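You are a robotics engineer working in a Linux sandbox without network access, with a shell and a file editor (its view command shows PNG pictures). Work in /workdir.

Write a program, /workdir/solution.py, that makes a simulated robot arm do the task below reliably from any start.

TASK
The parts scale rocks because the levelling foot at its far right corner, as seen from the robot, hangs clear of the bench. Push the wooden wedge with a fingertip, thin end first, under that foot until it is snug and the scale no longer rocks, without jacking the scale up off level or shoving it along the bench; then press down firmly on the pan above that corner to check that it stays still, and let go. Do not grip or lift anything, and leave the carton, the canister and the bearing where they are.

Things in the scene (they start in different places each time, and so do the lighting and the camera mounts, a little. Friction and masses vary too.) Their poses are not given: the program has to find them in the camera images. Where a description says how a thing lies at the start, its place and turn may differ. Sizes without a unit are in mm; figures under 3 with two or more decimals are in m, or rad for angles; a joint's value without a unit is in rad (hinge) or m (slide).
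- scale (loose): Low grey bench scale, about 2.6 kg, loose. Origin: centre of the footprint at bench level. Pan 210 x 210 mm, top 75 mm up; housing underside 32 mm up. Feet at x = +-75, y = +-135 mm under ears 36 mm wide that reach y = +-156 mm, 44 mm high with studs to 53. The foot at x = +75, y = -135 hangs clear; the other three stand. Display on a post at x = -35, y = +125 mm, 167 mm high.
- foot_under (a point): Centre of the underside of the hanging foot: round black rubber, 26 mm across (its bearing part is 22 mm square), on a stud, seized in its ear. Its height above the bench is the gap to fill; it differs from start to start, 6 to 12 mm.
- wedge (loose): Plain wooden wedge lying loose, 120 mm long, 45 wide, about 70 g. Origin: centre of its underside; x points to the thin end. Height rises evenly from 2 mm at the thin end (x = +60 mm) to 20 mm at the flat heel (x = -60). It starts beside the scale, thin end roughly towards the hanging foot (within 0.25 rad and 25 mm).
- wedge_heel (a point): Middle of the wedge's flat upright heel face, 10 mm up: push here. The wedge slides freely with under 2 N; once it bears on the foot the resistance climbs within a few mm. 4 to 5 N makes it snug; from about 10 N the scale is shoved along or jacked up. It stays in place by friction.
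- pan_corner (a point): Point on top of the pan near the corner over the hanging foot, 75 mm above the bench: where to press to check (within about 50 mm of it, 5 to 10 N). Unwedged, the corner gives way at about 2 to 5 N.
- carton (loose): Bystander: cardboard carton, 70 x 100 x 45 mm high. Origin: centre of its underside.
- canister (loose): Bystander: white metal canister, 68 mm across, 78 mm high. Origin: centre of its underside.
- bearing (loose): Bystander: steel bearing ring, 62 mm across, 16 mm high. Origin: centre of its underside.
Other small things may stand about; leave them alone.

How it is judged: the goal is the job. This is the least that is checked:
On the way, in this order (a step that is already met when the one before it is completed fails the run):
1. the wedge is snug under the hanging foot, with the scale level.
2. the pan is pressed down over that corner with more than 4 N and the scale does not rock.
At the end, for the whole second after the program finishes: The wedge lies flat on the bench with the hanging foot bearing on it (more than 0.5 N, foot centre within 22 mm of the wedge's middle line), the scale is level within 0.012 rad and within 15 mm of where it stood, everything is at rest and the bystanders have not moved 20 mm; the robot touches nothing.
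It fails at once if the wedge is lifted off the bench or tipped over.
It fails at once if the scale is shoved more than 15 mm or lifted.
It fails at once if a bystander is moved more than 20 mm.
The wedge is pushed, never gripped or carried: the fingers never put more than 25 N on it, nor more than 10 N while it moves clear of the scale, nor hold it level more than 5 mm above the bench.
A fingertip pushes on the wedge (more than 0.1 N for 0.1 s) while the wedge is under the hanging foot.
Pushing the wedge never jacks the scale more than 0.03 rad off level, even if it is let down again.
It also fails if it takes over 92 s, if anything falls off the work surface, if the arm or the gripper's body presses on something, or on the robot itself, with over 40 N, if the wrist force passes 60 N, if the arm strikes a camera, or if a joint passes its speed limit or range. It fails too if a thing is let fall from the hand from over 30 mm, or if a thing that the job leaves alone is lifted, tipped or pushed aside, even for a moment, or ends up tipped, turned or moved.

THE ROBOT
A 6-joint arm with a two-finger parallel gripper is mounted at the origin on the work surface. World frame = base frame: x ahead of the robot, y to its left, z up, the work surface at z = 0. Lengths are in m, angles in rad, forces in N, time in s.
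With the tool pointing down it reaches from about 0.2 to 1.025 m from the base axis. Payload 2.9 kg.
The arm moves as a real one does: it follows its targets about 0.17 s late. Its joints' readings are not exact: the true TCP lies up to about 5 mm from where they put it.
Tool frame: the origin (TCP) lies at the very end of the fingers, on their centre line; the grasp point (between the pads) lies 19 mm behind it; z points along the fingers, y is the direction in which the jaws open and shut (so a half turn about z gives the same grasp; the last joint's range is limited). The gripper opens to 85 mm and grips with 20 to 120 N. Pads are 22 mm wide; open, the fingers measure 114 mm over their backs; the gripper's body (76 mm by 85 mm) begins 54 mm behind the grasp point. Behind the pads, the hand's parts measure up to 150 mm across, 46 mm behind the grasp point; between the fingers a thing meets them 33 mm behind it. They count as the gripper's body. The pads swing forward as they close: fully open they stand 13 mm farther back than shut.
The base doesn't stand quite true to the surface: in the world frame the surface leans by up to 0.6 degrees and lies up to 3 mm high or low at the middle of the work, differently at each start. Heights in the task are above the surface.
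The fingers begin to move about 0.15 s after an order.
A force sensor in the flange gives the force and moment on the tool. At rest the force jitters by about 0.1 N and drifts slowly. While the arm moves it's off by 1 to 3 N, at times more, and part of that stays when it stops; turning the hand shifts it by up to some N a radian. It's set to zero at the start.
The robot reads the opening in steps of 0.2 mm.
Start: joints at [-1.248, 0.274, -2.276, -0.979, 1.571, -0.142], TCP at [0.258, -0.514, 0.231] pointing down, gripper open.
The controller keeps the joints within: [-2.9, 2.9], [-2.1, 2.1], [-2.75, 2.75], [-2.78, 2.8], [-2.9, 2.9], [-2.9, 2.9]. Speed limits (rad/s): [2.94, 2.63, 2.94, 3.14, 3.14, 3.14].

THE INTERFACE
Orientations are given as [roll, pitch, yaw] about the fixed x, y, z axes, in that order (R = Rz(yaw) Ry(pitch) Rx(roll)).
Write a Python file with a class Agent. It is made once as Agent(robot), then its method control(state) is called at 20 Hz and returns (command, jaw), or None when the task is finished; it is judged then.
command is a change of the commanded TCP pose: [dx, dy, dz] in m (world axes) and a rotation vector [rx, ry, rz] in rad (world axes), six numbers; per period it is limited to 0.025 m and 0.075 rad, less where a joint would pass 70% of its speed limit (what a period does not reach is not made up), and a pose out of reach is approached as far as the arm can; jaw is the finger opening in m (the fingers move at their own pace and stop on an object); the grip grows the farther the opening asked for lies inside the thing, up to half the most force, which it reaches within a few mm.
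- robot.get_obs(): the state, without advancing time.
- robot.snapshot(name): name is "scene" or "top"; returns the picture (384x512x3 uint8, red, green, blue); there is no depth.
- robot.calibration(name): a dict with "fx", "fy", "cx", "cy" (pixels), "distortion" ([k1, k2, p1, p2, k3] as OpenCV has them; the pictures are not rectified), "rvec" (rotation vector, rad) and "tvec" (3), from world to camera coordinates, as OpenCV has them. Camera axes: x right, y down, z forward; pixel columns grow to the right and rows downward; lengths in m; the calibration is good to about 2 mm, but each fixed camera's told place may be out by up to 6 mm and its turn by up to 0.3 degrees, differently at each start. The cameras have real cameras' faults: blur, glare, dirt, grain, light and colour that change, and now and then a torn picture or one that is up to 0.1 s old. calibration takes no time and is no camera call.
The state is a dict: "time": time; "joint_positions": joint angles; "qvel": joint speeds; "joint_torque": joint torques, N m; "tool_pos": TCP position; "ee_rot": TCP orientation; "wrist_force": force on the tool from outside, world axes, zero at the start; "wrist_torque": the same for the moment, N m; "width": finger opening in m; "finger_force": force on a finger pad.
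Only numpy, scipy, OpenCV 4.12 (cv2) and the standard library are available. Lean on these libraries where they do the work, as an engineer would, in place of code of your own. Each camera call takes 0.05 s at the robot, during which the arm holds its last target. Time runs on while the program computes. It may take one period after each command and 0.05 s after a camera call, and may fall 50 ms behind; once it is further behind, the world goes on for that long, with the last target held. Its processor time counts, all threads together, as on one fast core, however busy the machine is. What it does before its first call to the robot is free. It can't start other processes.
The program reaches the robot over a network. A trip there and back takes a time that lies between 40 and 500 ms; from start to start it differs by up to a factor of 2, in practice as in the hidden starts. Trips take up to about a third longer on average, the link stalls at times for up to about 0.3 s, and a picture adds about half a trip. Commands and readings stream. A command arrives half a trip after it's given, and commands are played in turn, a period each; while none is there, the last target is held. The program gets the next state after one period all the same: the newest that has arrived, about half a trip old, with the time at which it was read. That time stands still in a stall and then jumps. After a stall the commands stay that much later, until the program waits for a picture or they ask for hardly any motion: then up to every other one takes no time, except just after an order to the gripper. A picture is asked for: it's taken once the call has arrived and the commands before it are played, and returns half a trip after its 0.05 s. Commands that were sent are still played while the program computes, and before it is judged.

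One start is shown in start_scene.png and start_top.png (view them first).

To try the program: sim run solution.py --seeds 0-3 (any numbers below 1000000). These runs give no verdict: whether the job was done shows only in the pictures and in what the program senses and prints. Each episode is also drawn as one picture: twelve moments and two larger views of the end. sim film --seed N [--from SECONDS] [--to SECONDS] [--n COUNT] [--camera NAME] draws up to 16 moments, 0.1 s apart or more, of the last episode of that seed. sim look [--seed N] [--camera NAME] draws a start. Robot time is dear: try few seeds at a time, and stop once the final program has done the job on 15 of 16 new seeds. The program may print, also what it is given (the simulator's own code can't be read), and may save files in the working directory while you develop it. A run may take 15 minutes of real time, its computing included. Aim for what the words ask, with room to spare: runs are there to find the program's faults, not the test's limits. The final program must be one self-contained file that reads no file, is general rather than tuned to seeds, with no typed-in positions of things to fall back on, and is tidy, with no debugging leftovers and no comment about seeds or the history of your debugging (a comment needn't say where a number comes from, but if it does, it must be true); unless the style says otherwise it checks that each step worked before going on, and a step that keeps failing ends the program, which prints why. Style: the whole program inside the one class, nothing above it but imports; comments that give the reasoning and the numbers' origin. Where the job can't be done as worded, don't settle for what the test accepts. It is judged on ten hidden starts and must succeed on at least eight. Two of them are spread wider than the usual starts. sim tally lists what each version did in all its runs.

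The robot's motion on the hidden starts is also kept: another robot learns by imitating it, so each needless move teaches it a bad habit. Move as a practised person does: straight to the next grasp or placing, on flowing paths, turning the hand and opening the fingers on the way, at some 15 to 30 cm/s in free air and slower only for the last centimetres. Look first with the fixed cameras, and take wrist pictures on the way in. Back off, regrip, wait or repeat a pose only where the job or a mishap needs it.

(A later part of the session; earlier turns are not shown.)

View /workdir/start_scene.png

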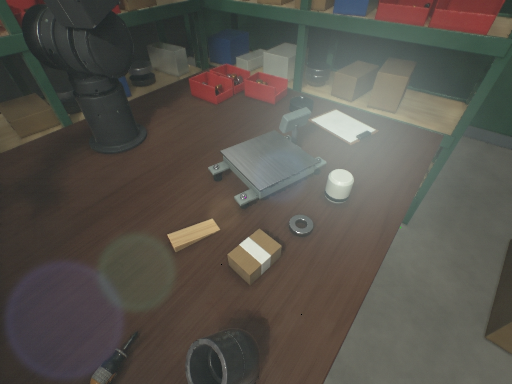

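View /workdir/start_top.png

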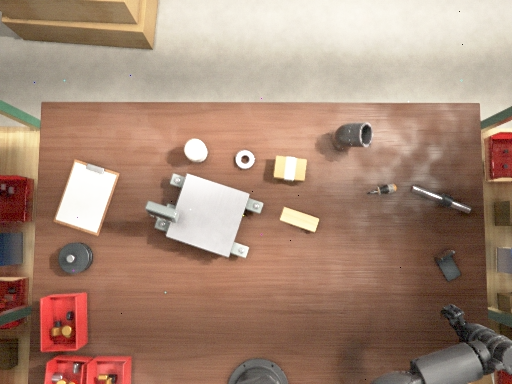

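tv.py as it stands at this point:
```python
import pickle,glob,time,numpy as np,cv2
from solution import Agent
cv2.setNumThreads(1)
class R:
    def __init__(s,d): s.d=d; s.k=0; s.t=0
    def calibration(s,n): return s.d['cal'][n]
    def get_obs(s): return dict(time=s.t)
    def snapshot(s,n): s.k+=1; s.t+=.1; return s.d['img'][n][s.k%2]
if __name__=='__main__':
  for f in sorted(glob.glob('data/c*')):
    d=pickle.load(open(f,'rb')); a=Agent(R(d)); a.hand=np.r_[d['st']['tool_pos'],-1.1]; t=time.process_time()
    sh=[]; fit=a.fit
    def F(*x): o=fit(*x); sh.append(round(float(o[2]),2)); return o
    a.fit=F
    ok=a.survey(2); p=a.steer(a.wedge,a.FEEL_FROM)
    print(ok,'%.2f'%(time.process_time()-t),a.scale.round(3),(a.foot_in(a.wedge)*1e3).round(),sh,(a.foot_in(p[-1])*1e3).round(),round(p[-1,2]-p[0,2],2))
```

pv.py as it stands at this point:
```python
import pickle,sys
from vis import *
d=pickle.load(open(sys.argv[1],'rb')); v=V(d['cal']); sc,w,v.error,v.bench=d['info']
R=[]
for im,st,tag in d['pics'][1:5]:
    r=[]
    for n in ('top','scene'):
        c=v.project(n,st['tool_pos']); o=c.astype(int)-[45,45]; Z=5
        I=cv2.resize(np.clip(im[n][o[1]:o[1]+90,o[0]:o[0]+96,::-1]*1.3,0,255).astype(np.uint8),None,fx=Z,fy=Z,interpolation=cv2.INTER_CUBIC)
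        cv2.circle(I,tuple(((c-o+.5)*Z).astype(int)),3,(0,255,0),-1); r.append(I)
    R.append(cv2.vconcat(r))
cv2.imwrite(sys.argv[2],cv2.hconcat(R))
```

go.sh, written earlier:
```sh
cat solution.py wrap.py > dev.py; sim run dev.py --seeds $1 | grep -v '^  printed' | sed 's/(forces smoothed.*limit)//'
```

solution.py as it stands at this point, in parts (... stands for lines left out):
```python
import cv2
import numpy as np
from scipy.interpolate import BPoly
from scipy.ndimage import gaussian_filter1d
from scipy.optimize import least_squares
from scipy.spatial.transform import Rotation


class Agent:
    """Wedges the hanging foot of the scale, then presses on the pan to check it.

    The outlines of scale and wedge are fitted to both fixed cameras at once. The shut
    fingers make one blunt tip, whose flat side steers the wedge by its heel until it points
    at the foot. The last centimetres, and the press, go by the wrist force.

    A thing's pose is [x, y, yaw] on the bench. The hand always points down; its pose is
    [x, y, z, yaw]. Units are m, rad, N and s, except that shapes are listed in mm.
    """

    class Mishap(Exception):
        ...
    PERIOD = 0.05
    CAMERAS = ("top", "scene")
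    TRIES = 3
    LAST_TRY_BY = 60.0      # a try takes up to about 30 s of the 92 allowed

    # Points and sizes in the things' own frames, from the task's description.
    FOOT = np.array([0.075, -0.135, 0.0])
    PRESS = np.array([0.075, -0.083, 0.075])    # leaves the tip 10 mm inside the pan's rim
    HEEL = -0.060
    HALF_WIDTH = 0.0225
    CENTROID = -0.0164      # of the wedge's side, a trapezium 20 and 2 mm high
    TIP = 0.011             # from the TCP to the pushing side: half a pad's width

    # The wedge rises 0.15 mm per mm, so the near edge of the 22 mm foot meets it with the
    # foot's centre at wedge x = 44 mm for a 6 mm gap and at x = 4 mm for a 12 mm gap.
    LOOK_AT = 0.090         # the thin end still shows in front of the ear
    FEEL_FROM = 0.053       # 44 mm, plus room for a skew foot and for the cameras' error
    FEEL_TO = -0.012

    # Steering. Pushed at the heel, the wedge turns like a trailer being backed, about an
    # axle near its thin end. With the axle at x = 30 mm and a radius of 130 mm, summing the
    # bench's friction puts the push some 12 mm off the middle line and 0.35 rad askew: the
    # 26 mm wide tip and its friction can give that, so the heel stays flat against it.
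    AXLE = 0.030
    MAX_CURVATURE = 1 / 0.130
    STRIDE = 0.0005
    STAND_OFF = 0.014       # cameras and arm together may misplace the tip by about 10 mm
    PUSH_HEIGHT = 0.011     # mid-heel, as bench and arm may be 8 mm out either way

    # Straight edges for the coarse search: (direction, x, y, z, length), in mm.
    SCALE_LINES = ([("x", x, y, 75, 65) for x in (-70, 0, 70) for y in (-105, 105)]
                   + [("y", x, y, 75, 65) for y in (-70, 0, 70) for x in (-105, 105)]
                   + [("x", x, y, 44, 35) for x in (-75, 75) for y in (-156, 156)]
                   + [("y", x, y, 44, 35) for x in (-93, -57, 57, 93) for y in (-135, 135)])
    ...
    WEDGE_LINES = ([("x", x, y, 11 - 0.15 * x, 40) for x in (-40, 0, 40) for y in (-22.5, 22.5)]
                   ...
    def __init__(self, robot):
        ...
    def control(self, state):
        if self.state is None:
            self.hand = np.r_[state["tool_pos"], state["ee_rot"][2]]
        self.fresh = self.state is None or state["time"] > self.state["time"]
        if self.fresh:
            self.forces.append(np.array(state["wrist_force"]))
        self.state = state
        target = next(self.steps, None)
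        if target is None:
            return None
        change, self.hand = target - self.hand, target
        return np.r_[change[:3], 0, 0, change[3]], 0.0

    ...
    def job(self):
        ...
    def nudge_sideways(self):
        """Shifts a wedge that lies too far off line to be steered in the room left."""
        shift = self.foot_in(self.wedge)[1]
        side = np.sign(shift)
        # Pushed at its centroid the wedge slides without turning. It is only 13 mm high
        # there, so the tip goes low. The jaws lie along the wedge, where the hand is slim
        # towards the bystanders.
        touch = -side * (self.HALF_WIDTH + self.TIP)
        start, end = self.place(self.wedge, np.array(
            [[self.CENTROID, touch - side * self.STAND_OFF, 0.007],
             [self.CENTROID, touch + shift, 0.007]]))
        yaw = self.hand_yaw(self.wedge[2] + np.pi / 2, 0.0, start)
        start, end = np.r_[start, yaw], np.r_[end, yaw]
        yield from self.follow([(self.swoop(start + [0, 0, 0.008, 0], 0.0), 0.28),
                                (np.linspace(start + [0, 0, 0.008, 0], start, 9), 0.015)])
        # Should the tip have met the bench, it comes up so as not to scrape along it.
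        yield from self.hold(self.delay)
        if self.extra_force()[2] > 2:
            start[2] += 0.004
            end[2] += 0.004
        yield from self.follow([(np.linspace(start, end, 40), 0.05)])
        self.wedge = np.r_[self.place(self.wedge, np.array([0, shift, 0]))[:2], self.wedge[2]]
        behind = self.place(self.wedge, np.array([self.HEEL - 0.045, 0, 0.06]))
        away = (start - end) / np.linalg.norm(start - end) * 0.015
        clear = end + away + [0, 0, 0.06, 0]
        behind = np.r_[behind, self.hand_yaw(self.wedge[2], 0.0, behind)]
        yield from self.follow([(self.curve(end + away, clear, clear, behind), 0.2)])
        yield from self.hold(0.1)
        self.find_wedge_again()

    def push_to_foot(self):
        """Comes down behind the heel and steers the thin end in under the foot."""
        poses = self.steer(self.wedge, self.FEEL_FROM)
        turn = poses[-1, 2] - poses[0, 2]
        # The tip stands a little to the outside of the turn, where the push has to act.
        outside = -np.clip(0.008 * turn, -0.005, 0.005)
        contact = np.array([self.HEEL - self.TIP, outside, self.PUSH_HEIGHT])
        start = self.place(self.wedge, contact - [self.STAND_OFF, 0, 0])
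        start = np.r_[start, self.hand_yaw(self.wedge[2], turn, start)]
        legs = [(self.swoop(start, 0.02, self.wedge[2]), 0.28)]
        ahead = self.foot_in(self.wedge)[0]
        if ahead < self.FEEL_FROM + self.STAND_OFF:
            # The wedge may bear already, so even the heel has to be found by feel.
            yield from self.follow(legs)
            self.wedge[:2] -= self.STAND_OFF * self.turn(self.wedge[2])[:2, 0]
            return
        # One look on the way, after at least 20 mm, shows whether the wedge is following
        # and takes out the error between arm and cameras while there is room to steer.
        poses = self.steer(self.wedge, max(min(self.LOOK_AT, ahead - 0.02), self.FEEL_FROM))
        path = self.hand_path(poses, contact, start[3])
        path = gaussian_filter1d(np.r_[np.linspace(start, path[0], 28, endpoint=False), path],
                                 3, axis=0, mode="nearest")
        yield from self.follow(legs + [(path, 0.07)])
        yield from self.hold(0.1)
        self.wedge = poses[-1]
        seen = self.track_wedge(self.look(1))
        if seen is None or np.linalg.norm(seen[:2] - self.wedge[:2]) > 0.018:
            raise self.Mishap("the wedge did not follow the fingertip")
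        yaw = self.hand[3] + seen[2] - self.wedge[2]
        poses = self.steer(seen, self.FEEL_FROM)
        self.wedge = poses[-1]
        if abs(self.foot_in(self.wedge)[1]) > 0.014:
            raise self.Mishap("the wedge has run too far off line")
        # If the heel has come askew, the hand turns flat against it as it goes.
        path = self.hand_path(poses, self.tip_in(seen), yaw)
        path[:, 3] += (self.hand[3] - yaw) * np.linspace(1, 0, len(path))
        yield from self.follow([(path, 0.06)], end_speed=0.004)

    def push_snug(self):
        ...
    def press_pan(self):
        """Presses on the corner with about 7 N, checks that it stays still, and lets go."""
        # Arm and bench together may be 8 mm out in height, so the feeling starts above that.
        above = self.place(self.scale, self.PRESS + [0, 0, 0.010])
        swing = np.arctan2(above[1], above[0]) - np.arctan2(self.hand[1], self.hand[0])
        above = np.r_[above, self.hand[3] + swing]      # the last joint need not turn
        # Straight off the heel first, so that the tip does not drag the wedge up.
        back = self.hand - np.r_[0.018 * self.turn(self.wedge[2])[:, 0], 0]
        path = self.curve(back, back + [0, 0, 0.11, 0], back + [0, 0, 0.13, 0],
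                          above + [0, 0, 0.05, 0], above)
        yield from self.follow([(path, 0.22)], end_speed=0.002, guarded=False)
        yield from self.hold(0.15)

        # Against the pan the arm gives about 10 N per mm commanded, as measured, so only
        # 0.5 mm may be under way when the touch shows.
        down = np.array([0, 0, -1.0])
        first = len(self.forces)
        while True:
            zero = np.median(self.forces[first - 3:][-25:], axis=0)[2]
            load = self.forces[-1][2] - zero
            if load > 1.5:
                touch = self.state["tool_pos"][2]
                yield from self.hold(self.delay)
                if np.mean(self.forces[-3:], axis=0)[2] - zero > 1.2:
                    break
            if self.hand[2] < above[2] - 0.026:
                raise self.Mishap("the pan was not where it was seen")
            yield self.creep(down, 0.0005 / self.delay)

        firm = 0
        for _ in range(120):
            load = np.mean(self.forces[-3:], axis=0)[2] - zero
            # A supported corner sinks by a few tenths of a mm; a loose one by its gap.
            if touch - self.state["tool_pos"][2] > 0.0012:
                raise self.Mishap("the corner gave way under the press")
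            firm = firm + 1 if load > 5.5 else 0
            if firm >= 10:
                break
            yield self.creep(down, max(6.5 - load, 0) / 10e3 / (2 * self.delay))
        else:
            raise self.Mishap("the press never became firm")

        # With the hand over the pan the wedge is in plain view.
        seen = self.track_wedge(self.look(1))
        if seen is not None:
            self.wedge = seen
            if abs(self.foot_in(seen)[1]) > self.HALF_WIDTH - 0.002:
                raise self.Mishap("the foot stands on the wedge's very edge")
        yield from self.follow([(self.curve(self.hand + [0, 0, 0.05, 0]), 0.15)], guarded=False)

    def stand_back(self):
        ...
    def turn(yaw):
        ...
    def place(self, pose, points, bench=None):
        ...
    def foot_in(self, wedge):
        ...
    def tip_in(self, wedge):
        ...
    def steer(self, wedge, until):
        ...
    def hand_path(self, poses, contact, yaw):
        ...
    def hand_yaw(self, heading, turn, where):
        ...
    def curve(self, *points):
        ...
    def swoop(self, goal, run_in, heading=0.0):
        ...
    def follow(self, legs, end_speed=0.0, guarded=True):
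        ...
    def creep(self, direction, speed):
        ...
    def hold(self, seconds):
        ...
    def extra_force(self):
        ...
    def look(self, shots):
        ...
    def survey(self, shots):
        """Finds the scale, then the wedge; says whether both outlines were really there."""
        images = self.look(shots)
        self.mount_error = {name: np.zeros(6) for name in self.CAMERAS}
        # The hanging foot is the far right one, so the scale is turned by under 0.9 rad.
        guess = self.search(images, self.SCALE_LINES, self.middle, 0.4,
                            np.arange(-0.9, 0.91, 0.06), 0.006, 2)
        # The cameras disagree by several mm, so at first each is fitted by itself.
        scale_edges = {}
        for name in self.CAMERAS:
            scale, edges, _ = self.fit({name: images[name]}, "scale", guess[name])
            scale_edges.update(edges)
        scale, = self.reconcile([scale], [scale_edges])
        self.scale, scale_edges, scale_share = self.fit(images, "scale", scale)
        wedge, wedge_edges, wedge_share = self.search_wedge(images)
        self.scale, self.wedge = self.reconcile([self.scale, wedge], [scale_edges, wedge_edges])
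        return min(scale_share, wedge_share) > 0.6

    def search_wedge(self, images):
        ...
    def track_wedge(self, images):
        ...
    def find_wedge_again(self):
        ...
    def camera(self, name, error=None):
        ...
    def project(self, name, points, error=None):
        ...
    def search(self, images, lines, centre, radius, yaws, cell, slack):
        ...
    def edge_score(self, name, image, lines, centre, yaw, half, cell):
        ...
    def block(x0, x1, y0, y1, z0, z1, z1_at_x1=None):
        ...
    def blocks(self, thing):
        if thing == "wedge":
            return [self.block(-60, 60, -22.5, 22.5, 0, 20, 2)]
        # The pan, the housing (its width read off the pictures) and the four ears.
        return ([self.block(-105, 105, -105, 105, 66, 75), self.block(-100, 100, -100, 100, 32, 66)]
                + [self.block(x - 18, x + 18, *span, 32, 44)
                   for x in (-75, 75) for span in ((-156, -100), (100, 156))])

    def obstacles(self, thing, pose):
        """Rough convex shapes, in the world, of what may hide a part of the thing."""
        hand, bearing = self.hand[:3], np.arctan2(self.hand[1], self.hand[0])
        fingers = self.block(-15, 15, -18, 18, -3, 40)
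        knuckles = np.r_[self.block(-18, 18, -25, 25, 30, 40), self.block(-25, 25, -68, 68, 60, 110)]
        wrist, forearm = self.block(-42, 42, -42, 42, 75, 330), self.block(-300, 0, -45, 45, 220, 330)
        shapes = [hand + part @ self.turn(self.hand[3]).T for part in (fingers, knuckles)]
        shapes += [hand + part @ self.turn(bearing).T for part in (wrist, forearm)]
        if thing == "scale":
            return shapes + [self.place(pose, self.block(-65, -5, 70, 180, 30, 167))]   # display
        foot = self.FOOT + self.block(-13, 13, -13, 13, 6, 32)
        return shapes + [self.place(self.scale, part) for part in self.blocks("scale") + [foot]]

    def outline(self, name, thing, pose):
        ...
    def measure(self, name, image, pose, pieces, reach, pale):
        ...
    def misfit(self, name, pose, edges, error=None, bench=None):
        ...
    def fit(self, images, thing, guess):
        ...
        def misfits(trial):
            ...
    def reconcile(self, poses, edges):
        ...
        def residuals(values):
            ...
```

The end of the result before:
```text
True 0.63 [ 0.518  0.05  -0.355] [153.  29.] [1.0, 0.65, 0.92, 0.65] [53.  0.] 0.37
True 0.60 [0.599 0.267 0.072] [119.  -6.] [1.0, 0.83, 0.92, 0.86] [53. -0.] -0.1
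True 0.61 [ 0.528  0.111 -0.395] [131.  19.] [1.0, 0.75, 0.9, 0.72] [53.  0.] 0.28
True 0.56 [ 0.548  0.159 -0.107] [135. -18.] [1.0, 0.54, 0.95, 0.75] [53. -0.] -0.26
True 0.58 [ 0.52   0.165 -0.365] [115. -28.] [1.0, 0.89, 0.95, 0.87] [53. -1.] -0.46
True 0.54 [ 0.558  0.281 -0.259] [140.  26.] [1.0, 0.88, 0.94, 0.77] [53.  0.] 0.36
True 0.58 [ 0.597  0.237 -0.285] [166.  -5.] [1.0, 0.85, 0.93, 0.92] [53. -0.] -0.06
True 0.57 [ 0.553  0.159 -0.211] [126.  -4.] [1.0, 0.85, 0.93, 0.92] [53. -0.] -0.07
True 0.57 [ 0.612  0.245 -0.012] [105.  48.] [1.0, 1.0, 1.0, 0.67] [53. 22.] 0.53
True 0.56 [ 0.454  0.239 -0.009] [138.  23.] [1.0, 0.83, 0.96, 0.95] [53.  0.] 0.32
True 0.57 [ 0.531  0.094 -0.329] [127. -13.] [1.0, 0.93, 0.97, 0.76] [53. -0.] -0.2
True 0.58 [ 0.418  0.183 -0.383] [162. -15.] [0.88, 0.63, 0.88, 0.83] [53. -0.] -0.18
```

```bash
cd /workdir; cat > t2.py <<'E'
from tv import *
np.set_printoptions(precision=1,suppress=True,linewidth=200)
for f in [sorted(glob.glob('data/c*'))[i] for i in(0,2,3,8)]:
    d=pickle.load(open(f,'rb')); a=Agent(R(d)); a.hand=np.r_[d['st']['tool_pos'],-1.1]
    a.survey(2); im=a.look(2)
    p,E,s=a.search_wedge(im); print(s,(p-a.wedge)*1e3)
    for n in E: print(n,len(a.outline(n,'wedge',p)),a.misfit(n,p,E[n]))
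    p,E,s=a.fit(im,'wedge',a.wedge); print(s,(p-a.wedge)*1e3)
    for n in E: print(n,len(a.outline(n,'wedge',p)),a.misfit(n,p,E[n]))
E
python3 t2.py
```

```text
1.0 [ 0.  -0.  -2.3]
top 10 [ 0.3 -0.3 -0.3 -0.5 -0.4 -0.6  0.   0.1  0.1  0.1]
scene 16 [-0.2 -0.1 -0.1 -0.2 -0.2 -0.2 -0.3 -0.1  0.   0.   0.1  0.1  0.1  0.1 -0.1  0. ]
1.0 [ 0.  -0.  -1.5]
top 10 [ 0.3 -0.3 -0.3 -0.5 -0.4 -0.6  0.   0.1  0.1  0.1]
scene 16 [-0.2 -0.1 -0.1 -0.2 -0.2 -0.3 -0.3 -0.2 -0.   0.1  0.1  0.1  0.1  0.1 -0.1 -0. ]
1.0 [ 0.1  0.  -1.8]
top 11 [ 0.3  0.2 -0.5 -0.5 -0.5 -0.4 -0.8 -0.1 -0.1 -0.1 -0. ]
scene 14 [-0.2  0.  -0.1 -0.2 -0.2 -0.2 -0.5 -0.5  0.  -0.  -0.  -0.   0.1 -0.2]
1.0 [ 0.1  0.1 -2.1]
top 11 [ 0.3  0.2 -0.5 -0.5 -0.5 -0.4 -0.8 -0.1 -0.1 -0.1 -0. ]
scene 14 [-0.2  0.  -0.1 -0.2 -0.2 -0.2 -0.6 -0.5 -0.1  0.  -0.   0.1  0.1 -0.2]
0.9166666666666666 [0.1 0.4 0.8]
top 10 [-0.3 -0.7 -0.7 -0.6 -0.5 -0.1 -0.1 -0.2 -0.  -0. ]
scene 14 [-0.1 -0.1  0.  -0.1 -0.2  0.5  0.5  0.   0.1  0.1  0.1  0.1  1.2  1.2]
0.9166666666666666 [0.  0.4 0.1]
top 10 [-0.3 -0.7 -0.7 -0.6 -0.5 -0.1 -0.1 -0.2 -0.  -0. ]
scene 14 [-0.1 -0.1  0.  -0.1 -0.2  0.4  0.6  0.   0.1  0.1  0.1  0.1  1.2  1.2]
0.8333333333333334 [ 0.1 -0.1 -0.3]
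top 10 [-0.3 -0.6 -0.7 -0.8 -0.6 -0.3  0.1  0.1  0.   0. ]
scene 14 [-0.2 -0.1 -0.1 -0.1 -0.2  1.1  1.2  0.1  0.1  0.2  0.2  0.3  1.2  1.2]
0.8333333333333334 [ 0.1  0.2 -1.3]
top 10 [-0.5 -0.6 -0.7 -0.8 -0.5 -0.2  0.1  0.1 -0.  -0. ]
scene 14 [-0.1 -0.1 -0.1 -0.1 -0.1  0.9  1.1  0.   0.1  0.2  0.2  0.3  1.3  1.3]
```

```bash
cd /workdir; cat > t2.py <<'E'
from tv import *
import collections
np.set_printoptions(precision=1,suppress=True,linewidth=200)
G=collections.defaultdict(list)
for f in sorted(glob.glob('data/c*')):
    d=pickle.load(open(f,'rb')); a=Agent(R(d)); a.hand=np.r_[d['st']['tool_pos'],-1.1]
    a.survey(2); im=a.look(2)
    for th,p in(('scale',a.scale),('wedge',a.wedge)):
      for n in im:
        P=a.outline(n,th,p)
        for q in P:
            e=a.measure(n,im[n],p,q[None],2.5,th=='wedge')
            k=tuple(round(q[0,i]*1e3) if abs(q[0,i]-q[1,i])<1e-9 else '*' for i in range(3))
            if len(e[0]): G[th,n,str(k)].append(a.misfit(n,p,e)[0])
for k in sorted(G):
    if len(G[k])>5: print(k,len(G[k]),'%.2f %.2f'%(np.median(G[k]),np.std(G[k])))
E
python3 t2.py
```

```text
('scale', 'scene', "('*', -100, 32)") 34 -0.10 0.65
('scale', 'scene', "('*', -156, 32)") 24 0.70 0.43
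('scale', 'scene', "('*', 105, 75)") 8 0.35 0.30
('scale', 'scene', "('*', 156, 44)") 9 0.30 0.64
('scale', 'scene', "(-105, '*', 75)") 68 0.10 0.10
('scale', 'scene', "(-57, '*', 32)") 22 0.90 0.16
('scale', 'scene', "(-93, '*', 44)") 20 0.30 0.10
('scale', 'scene', "(100, '*', 32)") 74 0.20 0.09
('scale', 'scene', "(57, '*', 44)") 18 0.75 0.13
('scale', 'scene', "(93, '*', 32)") 30 0.40 0.16
('scale', 'top', "('*', -105, 66)") 15 -0.20 0.12
('scale', 'top', "('*', -105, 75)") 6 -0.30 0.00
('scale', 'top', "('*', -156, 32)") 10 0.05 0.16
('scale', 'top', "('*', -156, 44)") 14 0.20 0.09
('scale', 'top', "('*', 105, 75)") 12 0.20 0.14
('scale', 'top', "('*', 156, 44)") 11 0.40 0.20
('scale', 'top', "(-105, '*', 66)") 14 -0.05 0.26
('scale', 'top', "(-105, '*', 75)") 70 -0.20 0.11
('scale', 'top', "(-57, '*', 32)") 19 -0.00 0.09
('scale', 'top', "(-93, '*', 32)") 6 0.05 0.12
('scale', 'top', "(-93, '*', 44)") 29 0.20 0.13
('scale', 'top', "(105, '*', 66)") 6 -0.40 0.08
('scale', 'top', "(105, '*', 75)") 77 -0.10 0.19
('scale', 'top', "(57, '*', 32)") 29 0.20 0.14
('scale', 'top', "(93, '*', 44)") 32 -0.10 0.17
('wedge', 'scene', "('*', -22, 0)") 62 -0.10 0.24
('wedge', 'scene', "('*', 22, '*')") 60 0.10 0.12
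('wedge', 'scene', "(-60, '*', 0)") 14 0.50 0.45
('wedge', 'scene', "(-60, '*', 20)") 6 -0.40 0.11
('wedge', 'scene', "(60, '*', 2)") 16 0.70 0.54
('wedge', 'top', "('*', -22, '*')") 44 0.00 0.07
('wedge', 'top', "('*', 22, '*')") 12 -0.50 0.10
('wedge', 'top', "('*', 22, 0)") 36 -0.50 0.19
('wedge', 'top', "(-60, '*', 20)") 17 -0.00 0.25
('wedge', 'top', "(60, '*', 0)") 9 -0.40 0.28
```

```bash
cd /workdir; python3 - <<'E'
s=open('solution.py').read()
s=s.replace('''        # The pan, the housing (its width read off the pictures) and the four ears.
        return ([self.block(-105, 105, -105, 105, 66, 75), self.block(-100, 100, -100, 100, 32, 66)]
                + [self.block(x - 18, x + 18, *span, 32, 44)
                   for x in (-75, 75) for span in ((-156, -100), (100, 156))])''','''        # The housing's width and the pan's thickness are judged from the pictures. The ears
        # have rounded edges, so they look 1 mm smaller all round than they are.
        pan = self.block(-105, 105, -105, 105, 66, 75)
        housing = self.block(-100, 100, -100, 100, 32, 66)
        return [pan, housing] + [self.block(x - 17, x + 17, *span, 33, 43)
                                 for x in (-75, 75) for span in ((-155, -100), (100, 155))]''')
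s=s.replace('''        wedge, wedge_edges, wedge_share = self.search_wedge(images)
        self.scale, self.wedge = self.reconcile([self.scale, wedge], [scale_edges, wedge_edges])
        return min(scale_share, wedge_share) > 0.6
''','''        wedge, wedge_edges, _ = self.search_wedge(images)
        self.scale, wedge = self.reconcile([self.scale, wedge], [scale_edges, wedge_edges])
        self.wedge, _, wedge_share = self.fit(images, "wedge", wedge)
        return min(scale_share, wedge_share) > 0.6
''')
open('solution.py','w').write(s)
E
OMP_NUM_THREADS=1 python3 tv.py; bash go.sh 2-4
```

```text
True 0.63 [ 0.518  0.048 -0.353] [152.  29.] [1.0, 0.9, 0.95, 0.96, 1.0] [53.  0.] 0.38
True 0.63 [0.6   0.265 0.074] [118.  -7.] [1.0, 0.91, 0.96, 0.82, 0.91] [53. -0.] -0.11
True 0.63 [ 0.528  0.11  -0.395] [131.  19.] [1.0, 0.93, 1.0, 0.84, 1.0] [53.  0.] 0.28
True 0.61 [ 0.548  0.158 -0.105] [134. -18.] [1.0, 0.64, 1.0, 0.75, 0.92] [53. -0.] -0.27
True 0.61 [ 0.52   0.164 -0.365] [114. -28.] [1.0, 1.0, 1.0, 0.91, 1.0] [53. -1.] -0.47
True 0.60 [ 0.558  0.281 -0.259] [139.  26.] [1.0, 0.96, 0.98, 0.77, 1.0] [53.  0.] 0.36
True 0.62 [ 0.597  0.236 -0.284] [166.  -5.] [1.0, 0.92, 0.96, 0.92, 0.92] [53. -0.] -0.06
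True 0.64 [ 0.553  0.159 -0.21 ] [125.  -4.] [1.0, 0.88, 0.98, 0.92, 0.92] [53. -0.] -0.07
True 0.63 [ 0.612  0.243 -0.012] [104.  48.] [1.0, 1.0, 1.0, 0.67, 0.83] [53. 22.] 0.53
True 0.61 [ 0.454  0.239 -0.009] [137.  22.] [1.0, 0.87, 0.96, 0.95, 0.95] [53.  0.] 0.32
True 0.60 [ 0.532  0.093 -0.328] [126. -13.] [1.0, 1.0, 1.0, 0.76, 1.0] [53. -0.] -0.21
True 0.63 [ 0.418  0.182 -0.383] [162. -15.] [0.88, 0.69, 0.93, 0.87, 1.0] [53. -0.] -0.18
seed 2: ran (22.9 s, 0.5 s of it while the program computed)
  peaks : {'wrist_N': 11.76, 'joint_speed': 0.42}
    survey True [ 0.518  0.048 -0.353] foot [152.  29.] rel -0.11 delay 0.28
     track push pred [89.7  5.4] ('seen', array([90.3,  2.7]), 'dyaw -0.002', 'rel 0.15') (np.float64(1.0), [7, 12])
     snug t=13.0 final [-5.1  0.3 -3.1] peak 5.3
     track press pred [18.6  0.1] ('seen', array([16. ,  1.6]), 'dyaw -0.012', 'rel 0.20') (np.float64(1.0), [3, 9])
     press zerr 1.6 sink 0.09 hold [-5.9  2.2  9.5] peak 10.5 q6 1.29
    Done: the wedge is snug and the scale stays still under the press.
    517_48
seed 3: ran (18.57 s, 0.46 s of it while the program computed)
  peaks : {'wrist_N': 8.03, 'joint_speed': 0.24}
    survey True [ 0.548  0.158 -0.105] foot [134. -18.] rel 0.12 delay 0.28
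     track push pred [89.9 -4.9] ('seen', array([93. ,  0.2]), 'dyaw -0.042', 'rel -0.09') (np.float64(1.0), [7, 7])
     snug t=8.4 final [-5.1  0.6  1.5] peak 5.2
     track press pred [41.1  0. ] ('seen', array([35.8,  1.1]), 'dyaw -0.019', 'rel -0.11') (np.float64(0.94), [6, 10])
     press zerr 0.9 sink 0.08 hold [-3.  -0.3  7. ] peak 7.4 q6 1.47
    Done: the wedge is snug and the scale stays still under the press.
    548_157
seed 4: ran (20.98 s, 0.47 s of it while the program computed)
  peaks : {'wrist_N': 11.22, 'joint_speed': 0.32}
    survey True [ 0.52   0.164 -0.364] foot [114. -27.] rel 0.19 delay 0.28
     track push pred [ 89.8 -11.6] ('seen', array([94.1,  1.4]), 'dyaw -0.063', 'rel -0.09') (np.float64(1.0), [7, 10])
     snug t=13.1 final [-4.6  0.4 -0.4] peak 5.0
     track press pred [19.1  0.1] ('seen', array([18.8, 19.6]), 'dyaw -0.256', 'rel -0.32') (np.float64(1.0), [7, 9])
     press zerr 5.0 sink 0.06 hold [-5.4  0.5  9.6] peak 10.1 q6 1.72
    Done: the wedge is snug and the scale stays still under the press.
    520_164
seed 2 drawn, picture: /workdir/pics/film_17_2.png
seed 3 drawn, picture: /workdir/pics/film_17_3.png
seed 4 drawn, picture: /workdir/pics/film_17_4.png
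3 run
```

```bash
cd /workdir; python3 pl.py data/r_520_164.pkl data/r_517_48.pkl; cat > pv.py <<'E'
import pickle,sys,cv2,numpy as np
from tv import *
rows=[]
for f in sys.argv[1:]:
    d=pickle.load(open('data/r_%s.pkl'%f,'rb')); v=Agent(R(d)); v.scale,w,v.mount_error,v.bench=d['info']; r=[]
    for k,pred,p in d['tr'][:3]:
        im,v.hand,tag=d['pics'][k]
        for n in ('top','scene'):
            c=v.project(n,v.place(pred,np.zeros(3))); o=c.astype(int)-[40,35]; Z=6
            I=cv2.resize(np.clip(im[n][o[1]:o[1]+70,o[0]:o[0]+80,::-1].astype(float),0,255).astype(np.uint8),None,fx=Z,fy=Z,interpolation=cv2.INTER_CUBIC)
            T=lambda x:((v.project(n,x)-o+.5)*Z).astype(np.int32)
            if p is not None: cv2.polylines(I,list(T(v.place(p,v.outline(n,'wedge',p)))),False,(0,255,0))
            cv2.polylines(I,[T(v.block(-11,11,-13,13,0,37)@v.turn(v.hand[3]).T+v.hand[:3])[[0,2,6,4]]],True,(255,255,0)); r.append(I)
    while len(r)<4: r.append(r[0]*0)
    rows.append(cv2.hconcat(r[:4]))
cv2.imwrite('a.png',cv2.vconcat(rows))
E
python3 pv.py 520_164 548_157 517_48
```

View /workdir/a.png

View /workdir/p.png

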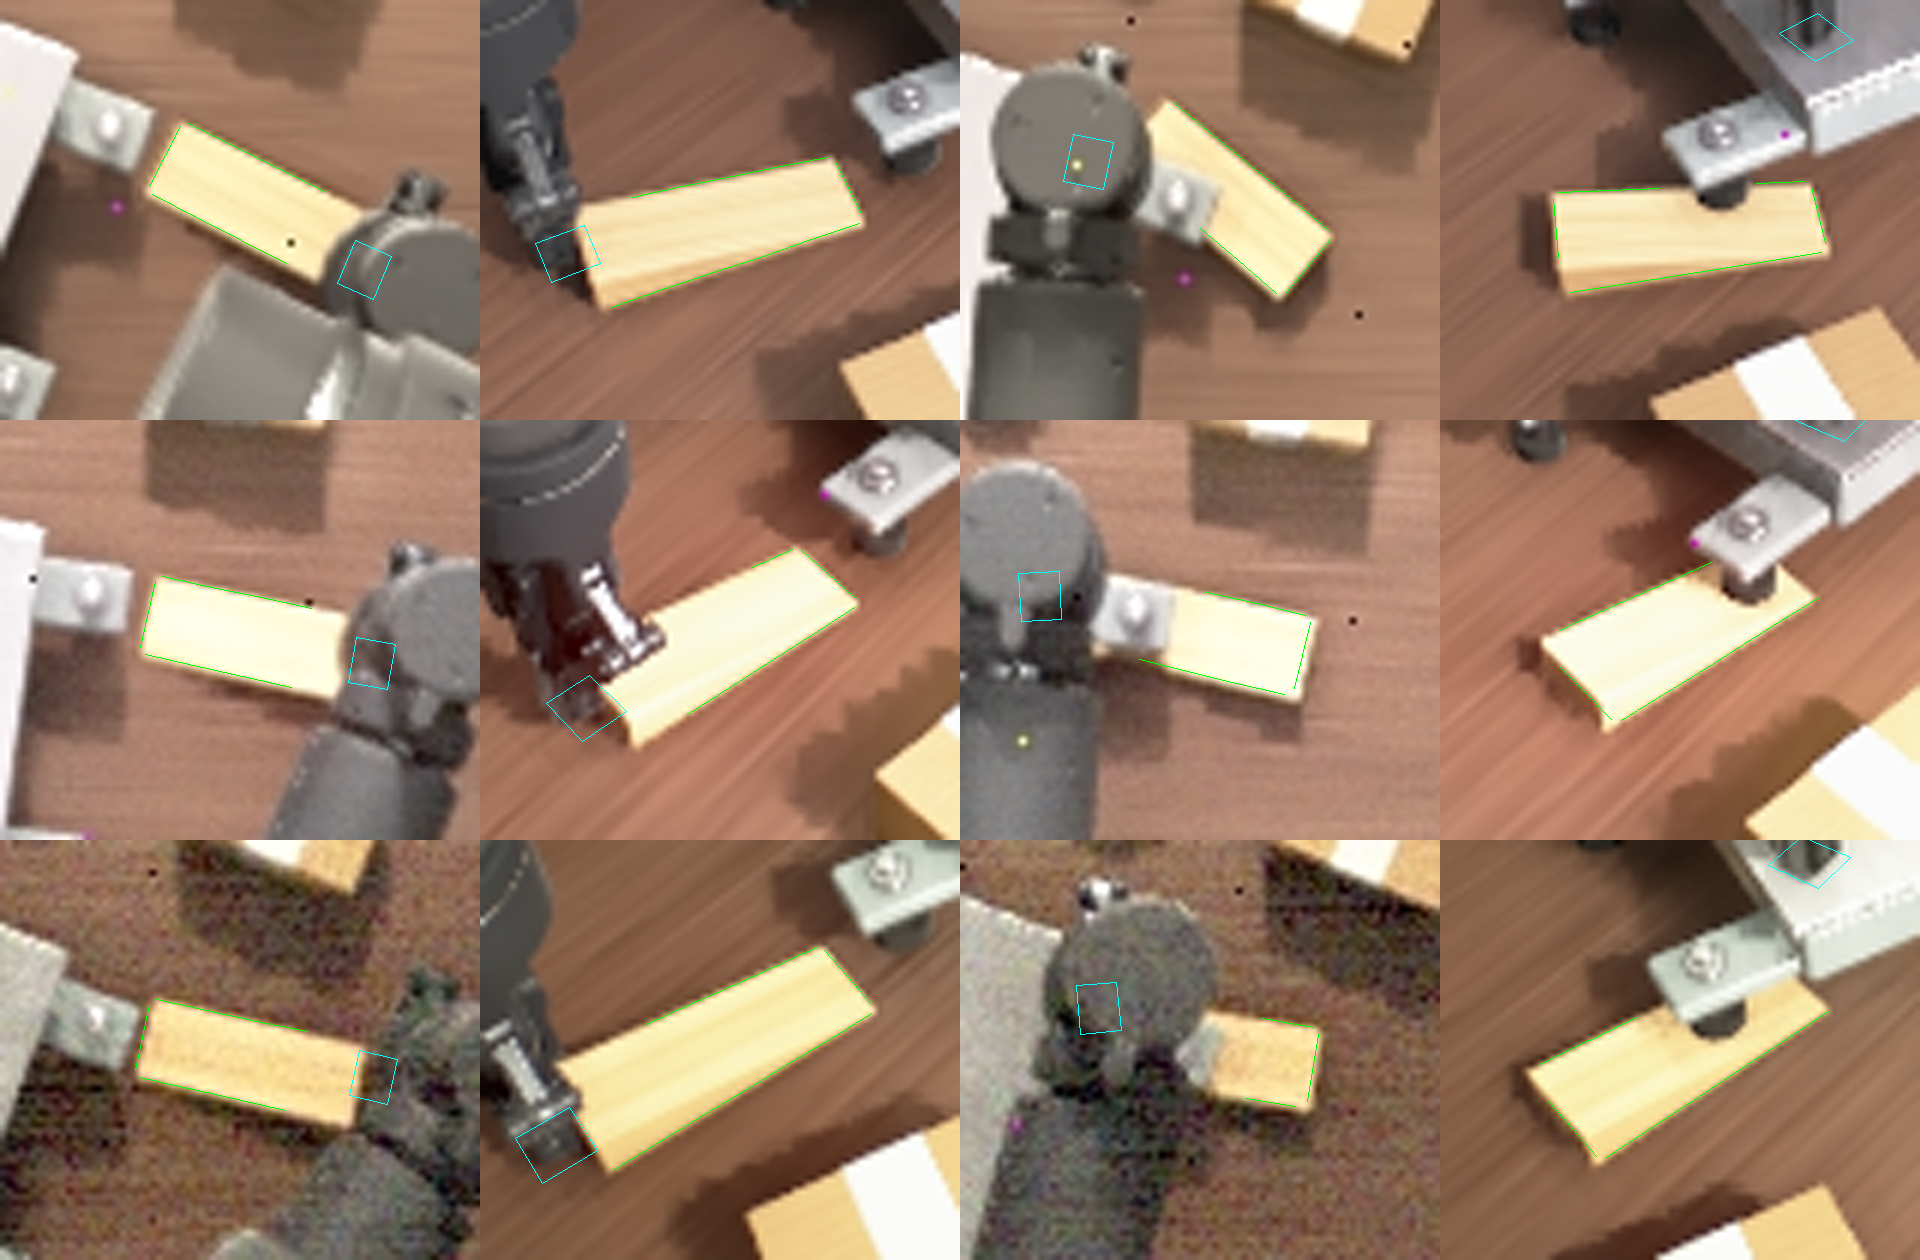

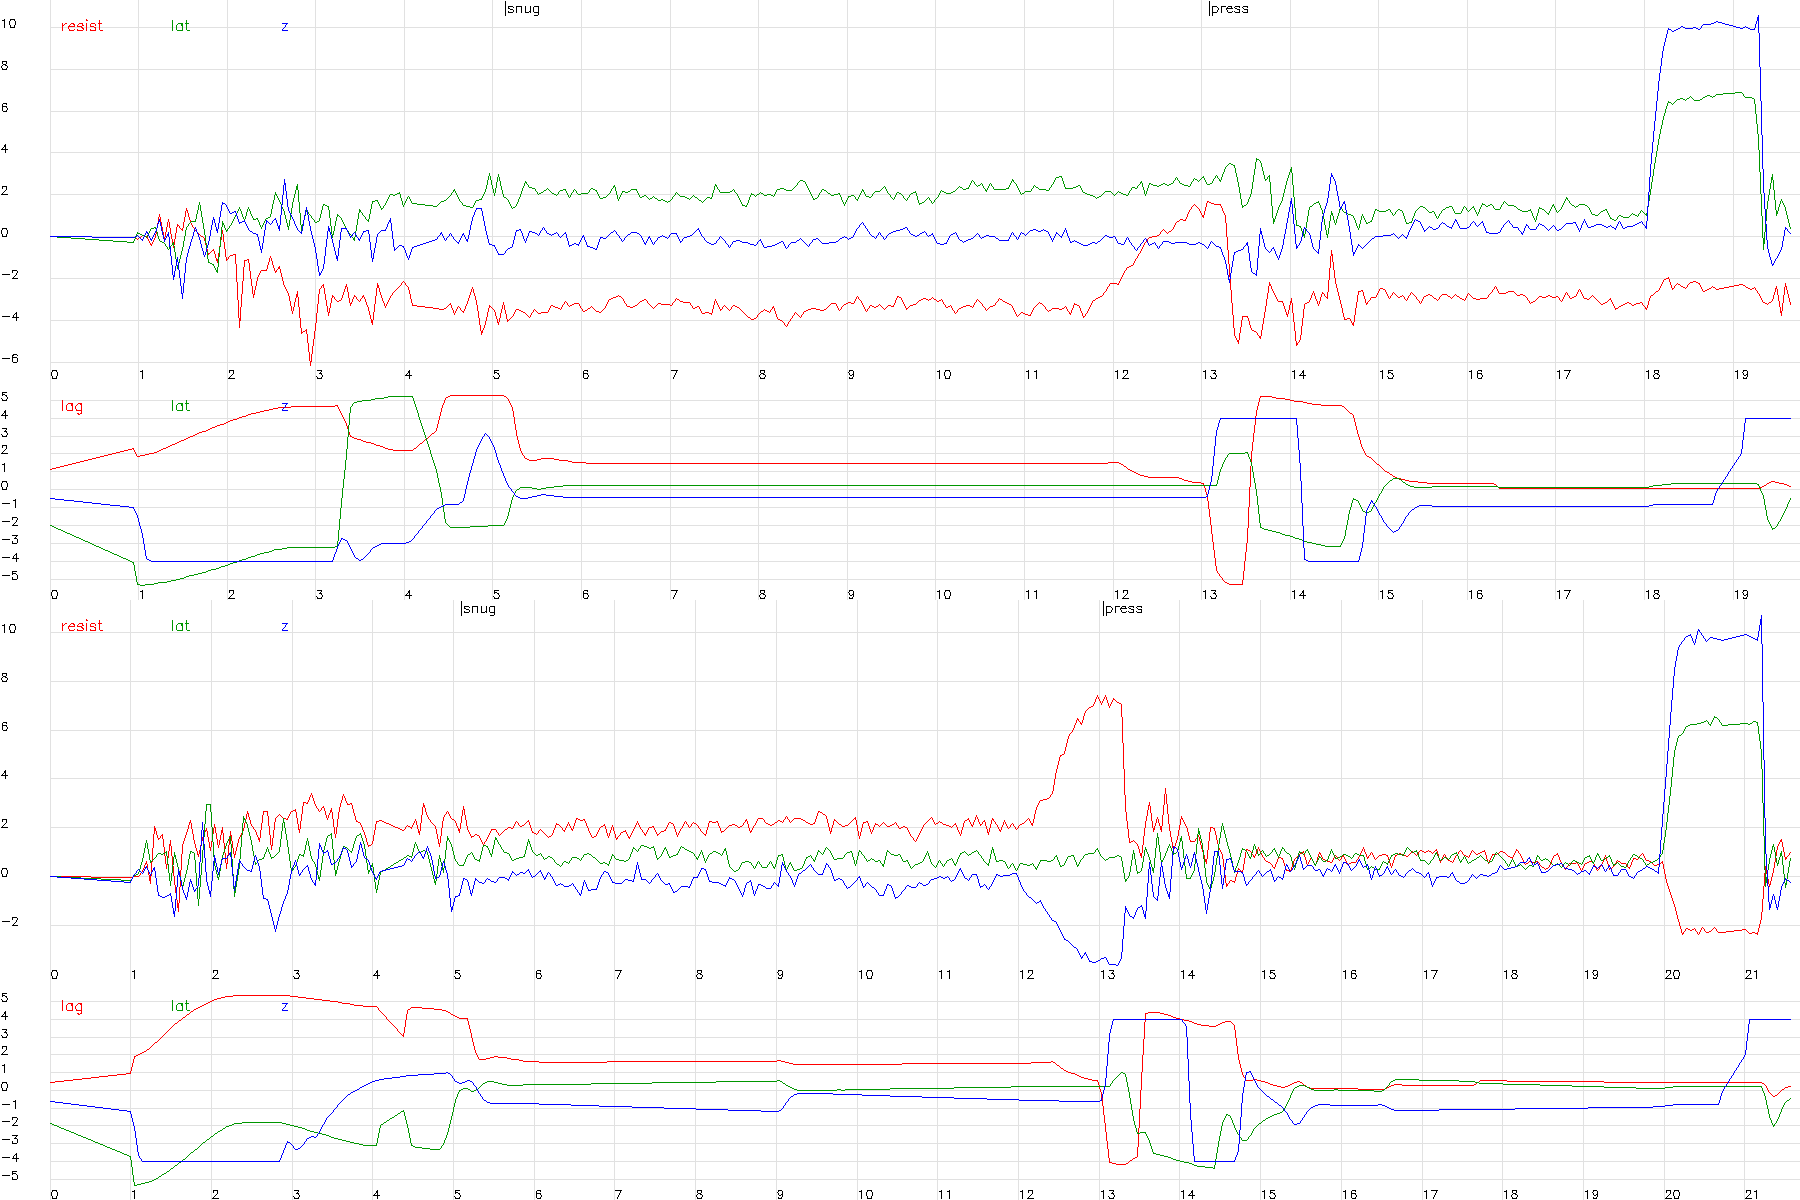

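```bash
cd /workdir; python3 - <<'E'
s=open('solution.py').read()
def rep(a,b):
    global s
    assert s.count(a)==1,a
    s=s.replace(a,b)
rep('''cameras at once. The shut
    fingers make one blunt tip, whose flat side steers the wedge by its heel until it points
    at the foot. The last centimetres, and the press, go by the wrist force.''','''cameras at once. The
    fingertips, a little apart, lie flat against the wedge's heel and steer it until it points
    at the foot. The last centimetres, and the press, go by the wrist force.''')
rep('''    # The wedge rises''','''    # Cameras and arm together may misplace the tips by about 10 mm. A narrow tip that far
    # off the middle would spin the wedge; 22 mm apart, both tips are still on the 45 mm
    # heel, one on each side of its middle, and the wedge cannot get in between them.
    JAW = 0.022
    STAND_OFF = 0.014       # behind the face to be pushed, for the same 10 mm

    # The wedge rises''')
rep('''    STAND_OFF = 0.014       # cameras and arm together may misplace the tip by about 10 mm
''','')
rep('''0.35 rad askew: the
    # 26 mm wide tip and its friction can give that, so the heel stays flat against it.''','''0.35 rad askew: the
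    # tips' spread and friction can give that, so the heel stays flat against them.''')
rep("change[3]], 0.0","change[3]], self.JAW")
rep('''        # The tip stands a little to the outside of the turn, where the push has to act.
        outside = -np.clip(0.008 * turn, -0.005, 0.005)
        contact = np.array([self.HEEL - self.TIP, outside, self.PUSH_HEIGHT])''','''        contact = np.array([self.HEEL - self.TIP, 0, self.PUSH_HEIGHT])''')
rep("[0.075, -0.083, 0.075])    # leaves the tip 10","[0.072, -0.080, 0.075])    # leaves the tips 10")
rep('''                touch = self.state["tool_pos"][2]
''','''                touch = self.state["tool_pos"][2]
                yield self.hand + [0, 0, 0.0002, 0]
''')
rep("self.block(-15, 15, -18, 18, -3, 40)","self.block(-15, 15, -28, 28, -3, 40)")
rep("self.block(-18, 18, -25, 25, 30, 40), self.block(-25, 25, -68, 68, 60, 110)","self.block(-18, 18, -35, 35, 30, 40), self.block(-25, 25, -70, 70, 60, 110)")
rep("self.STAND_OFF, 0.007]","self.STAND_OFF, 0.008]");rep("shift, 0.007]","shift, 0.008]")
rep("start, 9), 0.015)])","start, 9), 0.015)],\n                               guarded=False)")
open('solution.py','w').write(s)
E
bash go.sh 4; bash go.sh 8; bash go.sh 5
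```

```text
seed 4: ran (21.12 s, 0.4 s of it while the program computed)
  peaks : {'wrist_N': 9.45, 'joint_speed': 0.31}
    survey True [ 0.52   0.164 -0.364] foot [114. -27.] rel 0.19 delay 0.28
     track push pred [ 89.8 -11.6] ('seen', array([93.1, -6.5]), 'dyaw -0.011', 'rel -0.04') (np.float64(1.0), [7, 9])
     snug t=13.2 final [-4.8  0.2 -0. ] peak 4.8
     track press pred [18.2 -0.3] ('seen', array([19.6,  0.6]), 'dyaw -0.029', 'rel -0.21') (np.float64(1.0), [5, 9])
     press zerr 5.0 sink 0.07 hold [-4.2 -0.2  8. ] peak 9.3 q6 1.84
    Done: the wedge is snug and the scale stays still under the press.
    520_164
seed 4 drawn, picture: /workdir/pics/film_18_4.png
1 run
seed 8: ran (25.97 s, 0.38 s of it while the program computed)
  peaks : {'wrist_N': 8.35, 'joint_speed': 0.3}
    survey True [ 0.454  0.239 -0.009] foot [137.  22.] rel -0.20 delay 0.31
     track push pred [89.6  5.4] ('seen', array([92.7,  4.6]), 'dyaw -0.020', 'rel -0.01') (np.float64(1.0), [7, 4])
     snug t=16.4 final [-4.4 -0.2 -0.4] peak 4.6
     track press pred [9.  0.2] ('seen', array([7.5, 3.9]), 'dyaw -0.037', 'rel 0.04') (np.float64(0.91), [5, 5])
     press zerr 2.9 sink 0.08 hold [-3.5 -0.3  7.1] peak 7.3 q6 1.40
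    Done: the wedge is snug and the scale stays still under the press.
    454_238
seed 8 drawn, picture: /workdir/pics/film_19_8.png
1 run
seed 5: ran (18.7 s, 0.37 s of it while the program computed)
  peaks : {'wrist_N': 7.58, 'joint_speed': 0.34}
    survey True [ 0.557  0.281 -0.259] foot [139.  26.] rel -0.22 delay 0.30
     track push pred [89.9  6. ] ('seen', array([94.8,  5.7]), 'dyaw -0.033', 'rel -0.02') (np.float64(1.0), [6, 4])
     snug t=8.6 final [-4.5 -0.1  2.2] peak 4.8
     track press pred [42.6  0.2] ('seen', array([41.7,  4.1]), 'dyaw -0.019', 'rel 0.08') (np.float64(1.0), [8, 8])
     press zerr 2.3 sink 0.08 hold [-3.2 -0.5  6.5] peak 7.5 q6 1.75
    Done: the wedge is snug and the scale stays still under the press.
    557_281
seed 5 drawn, picture: /workdir/pics/film_20_5.png
1 run
```

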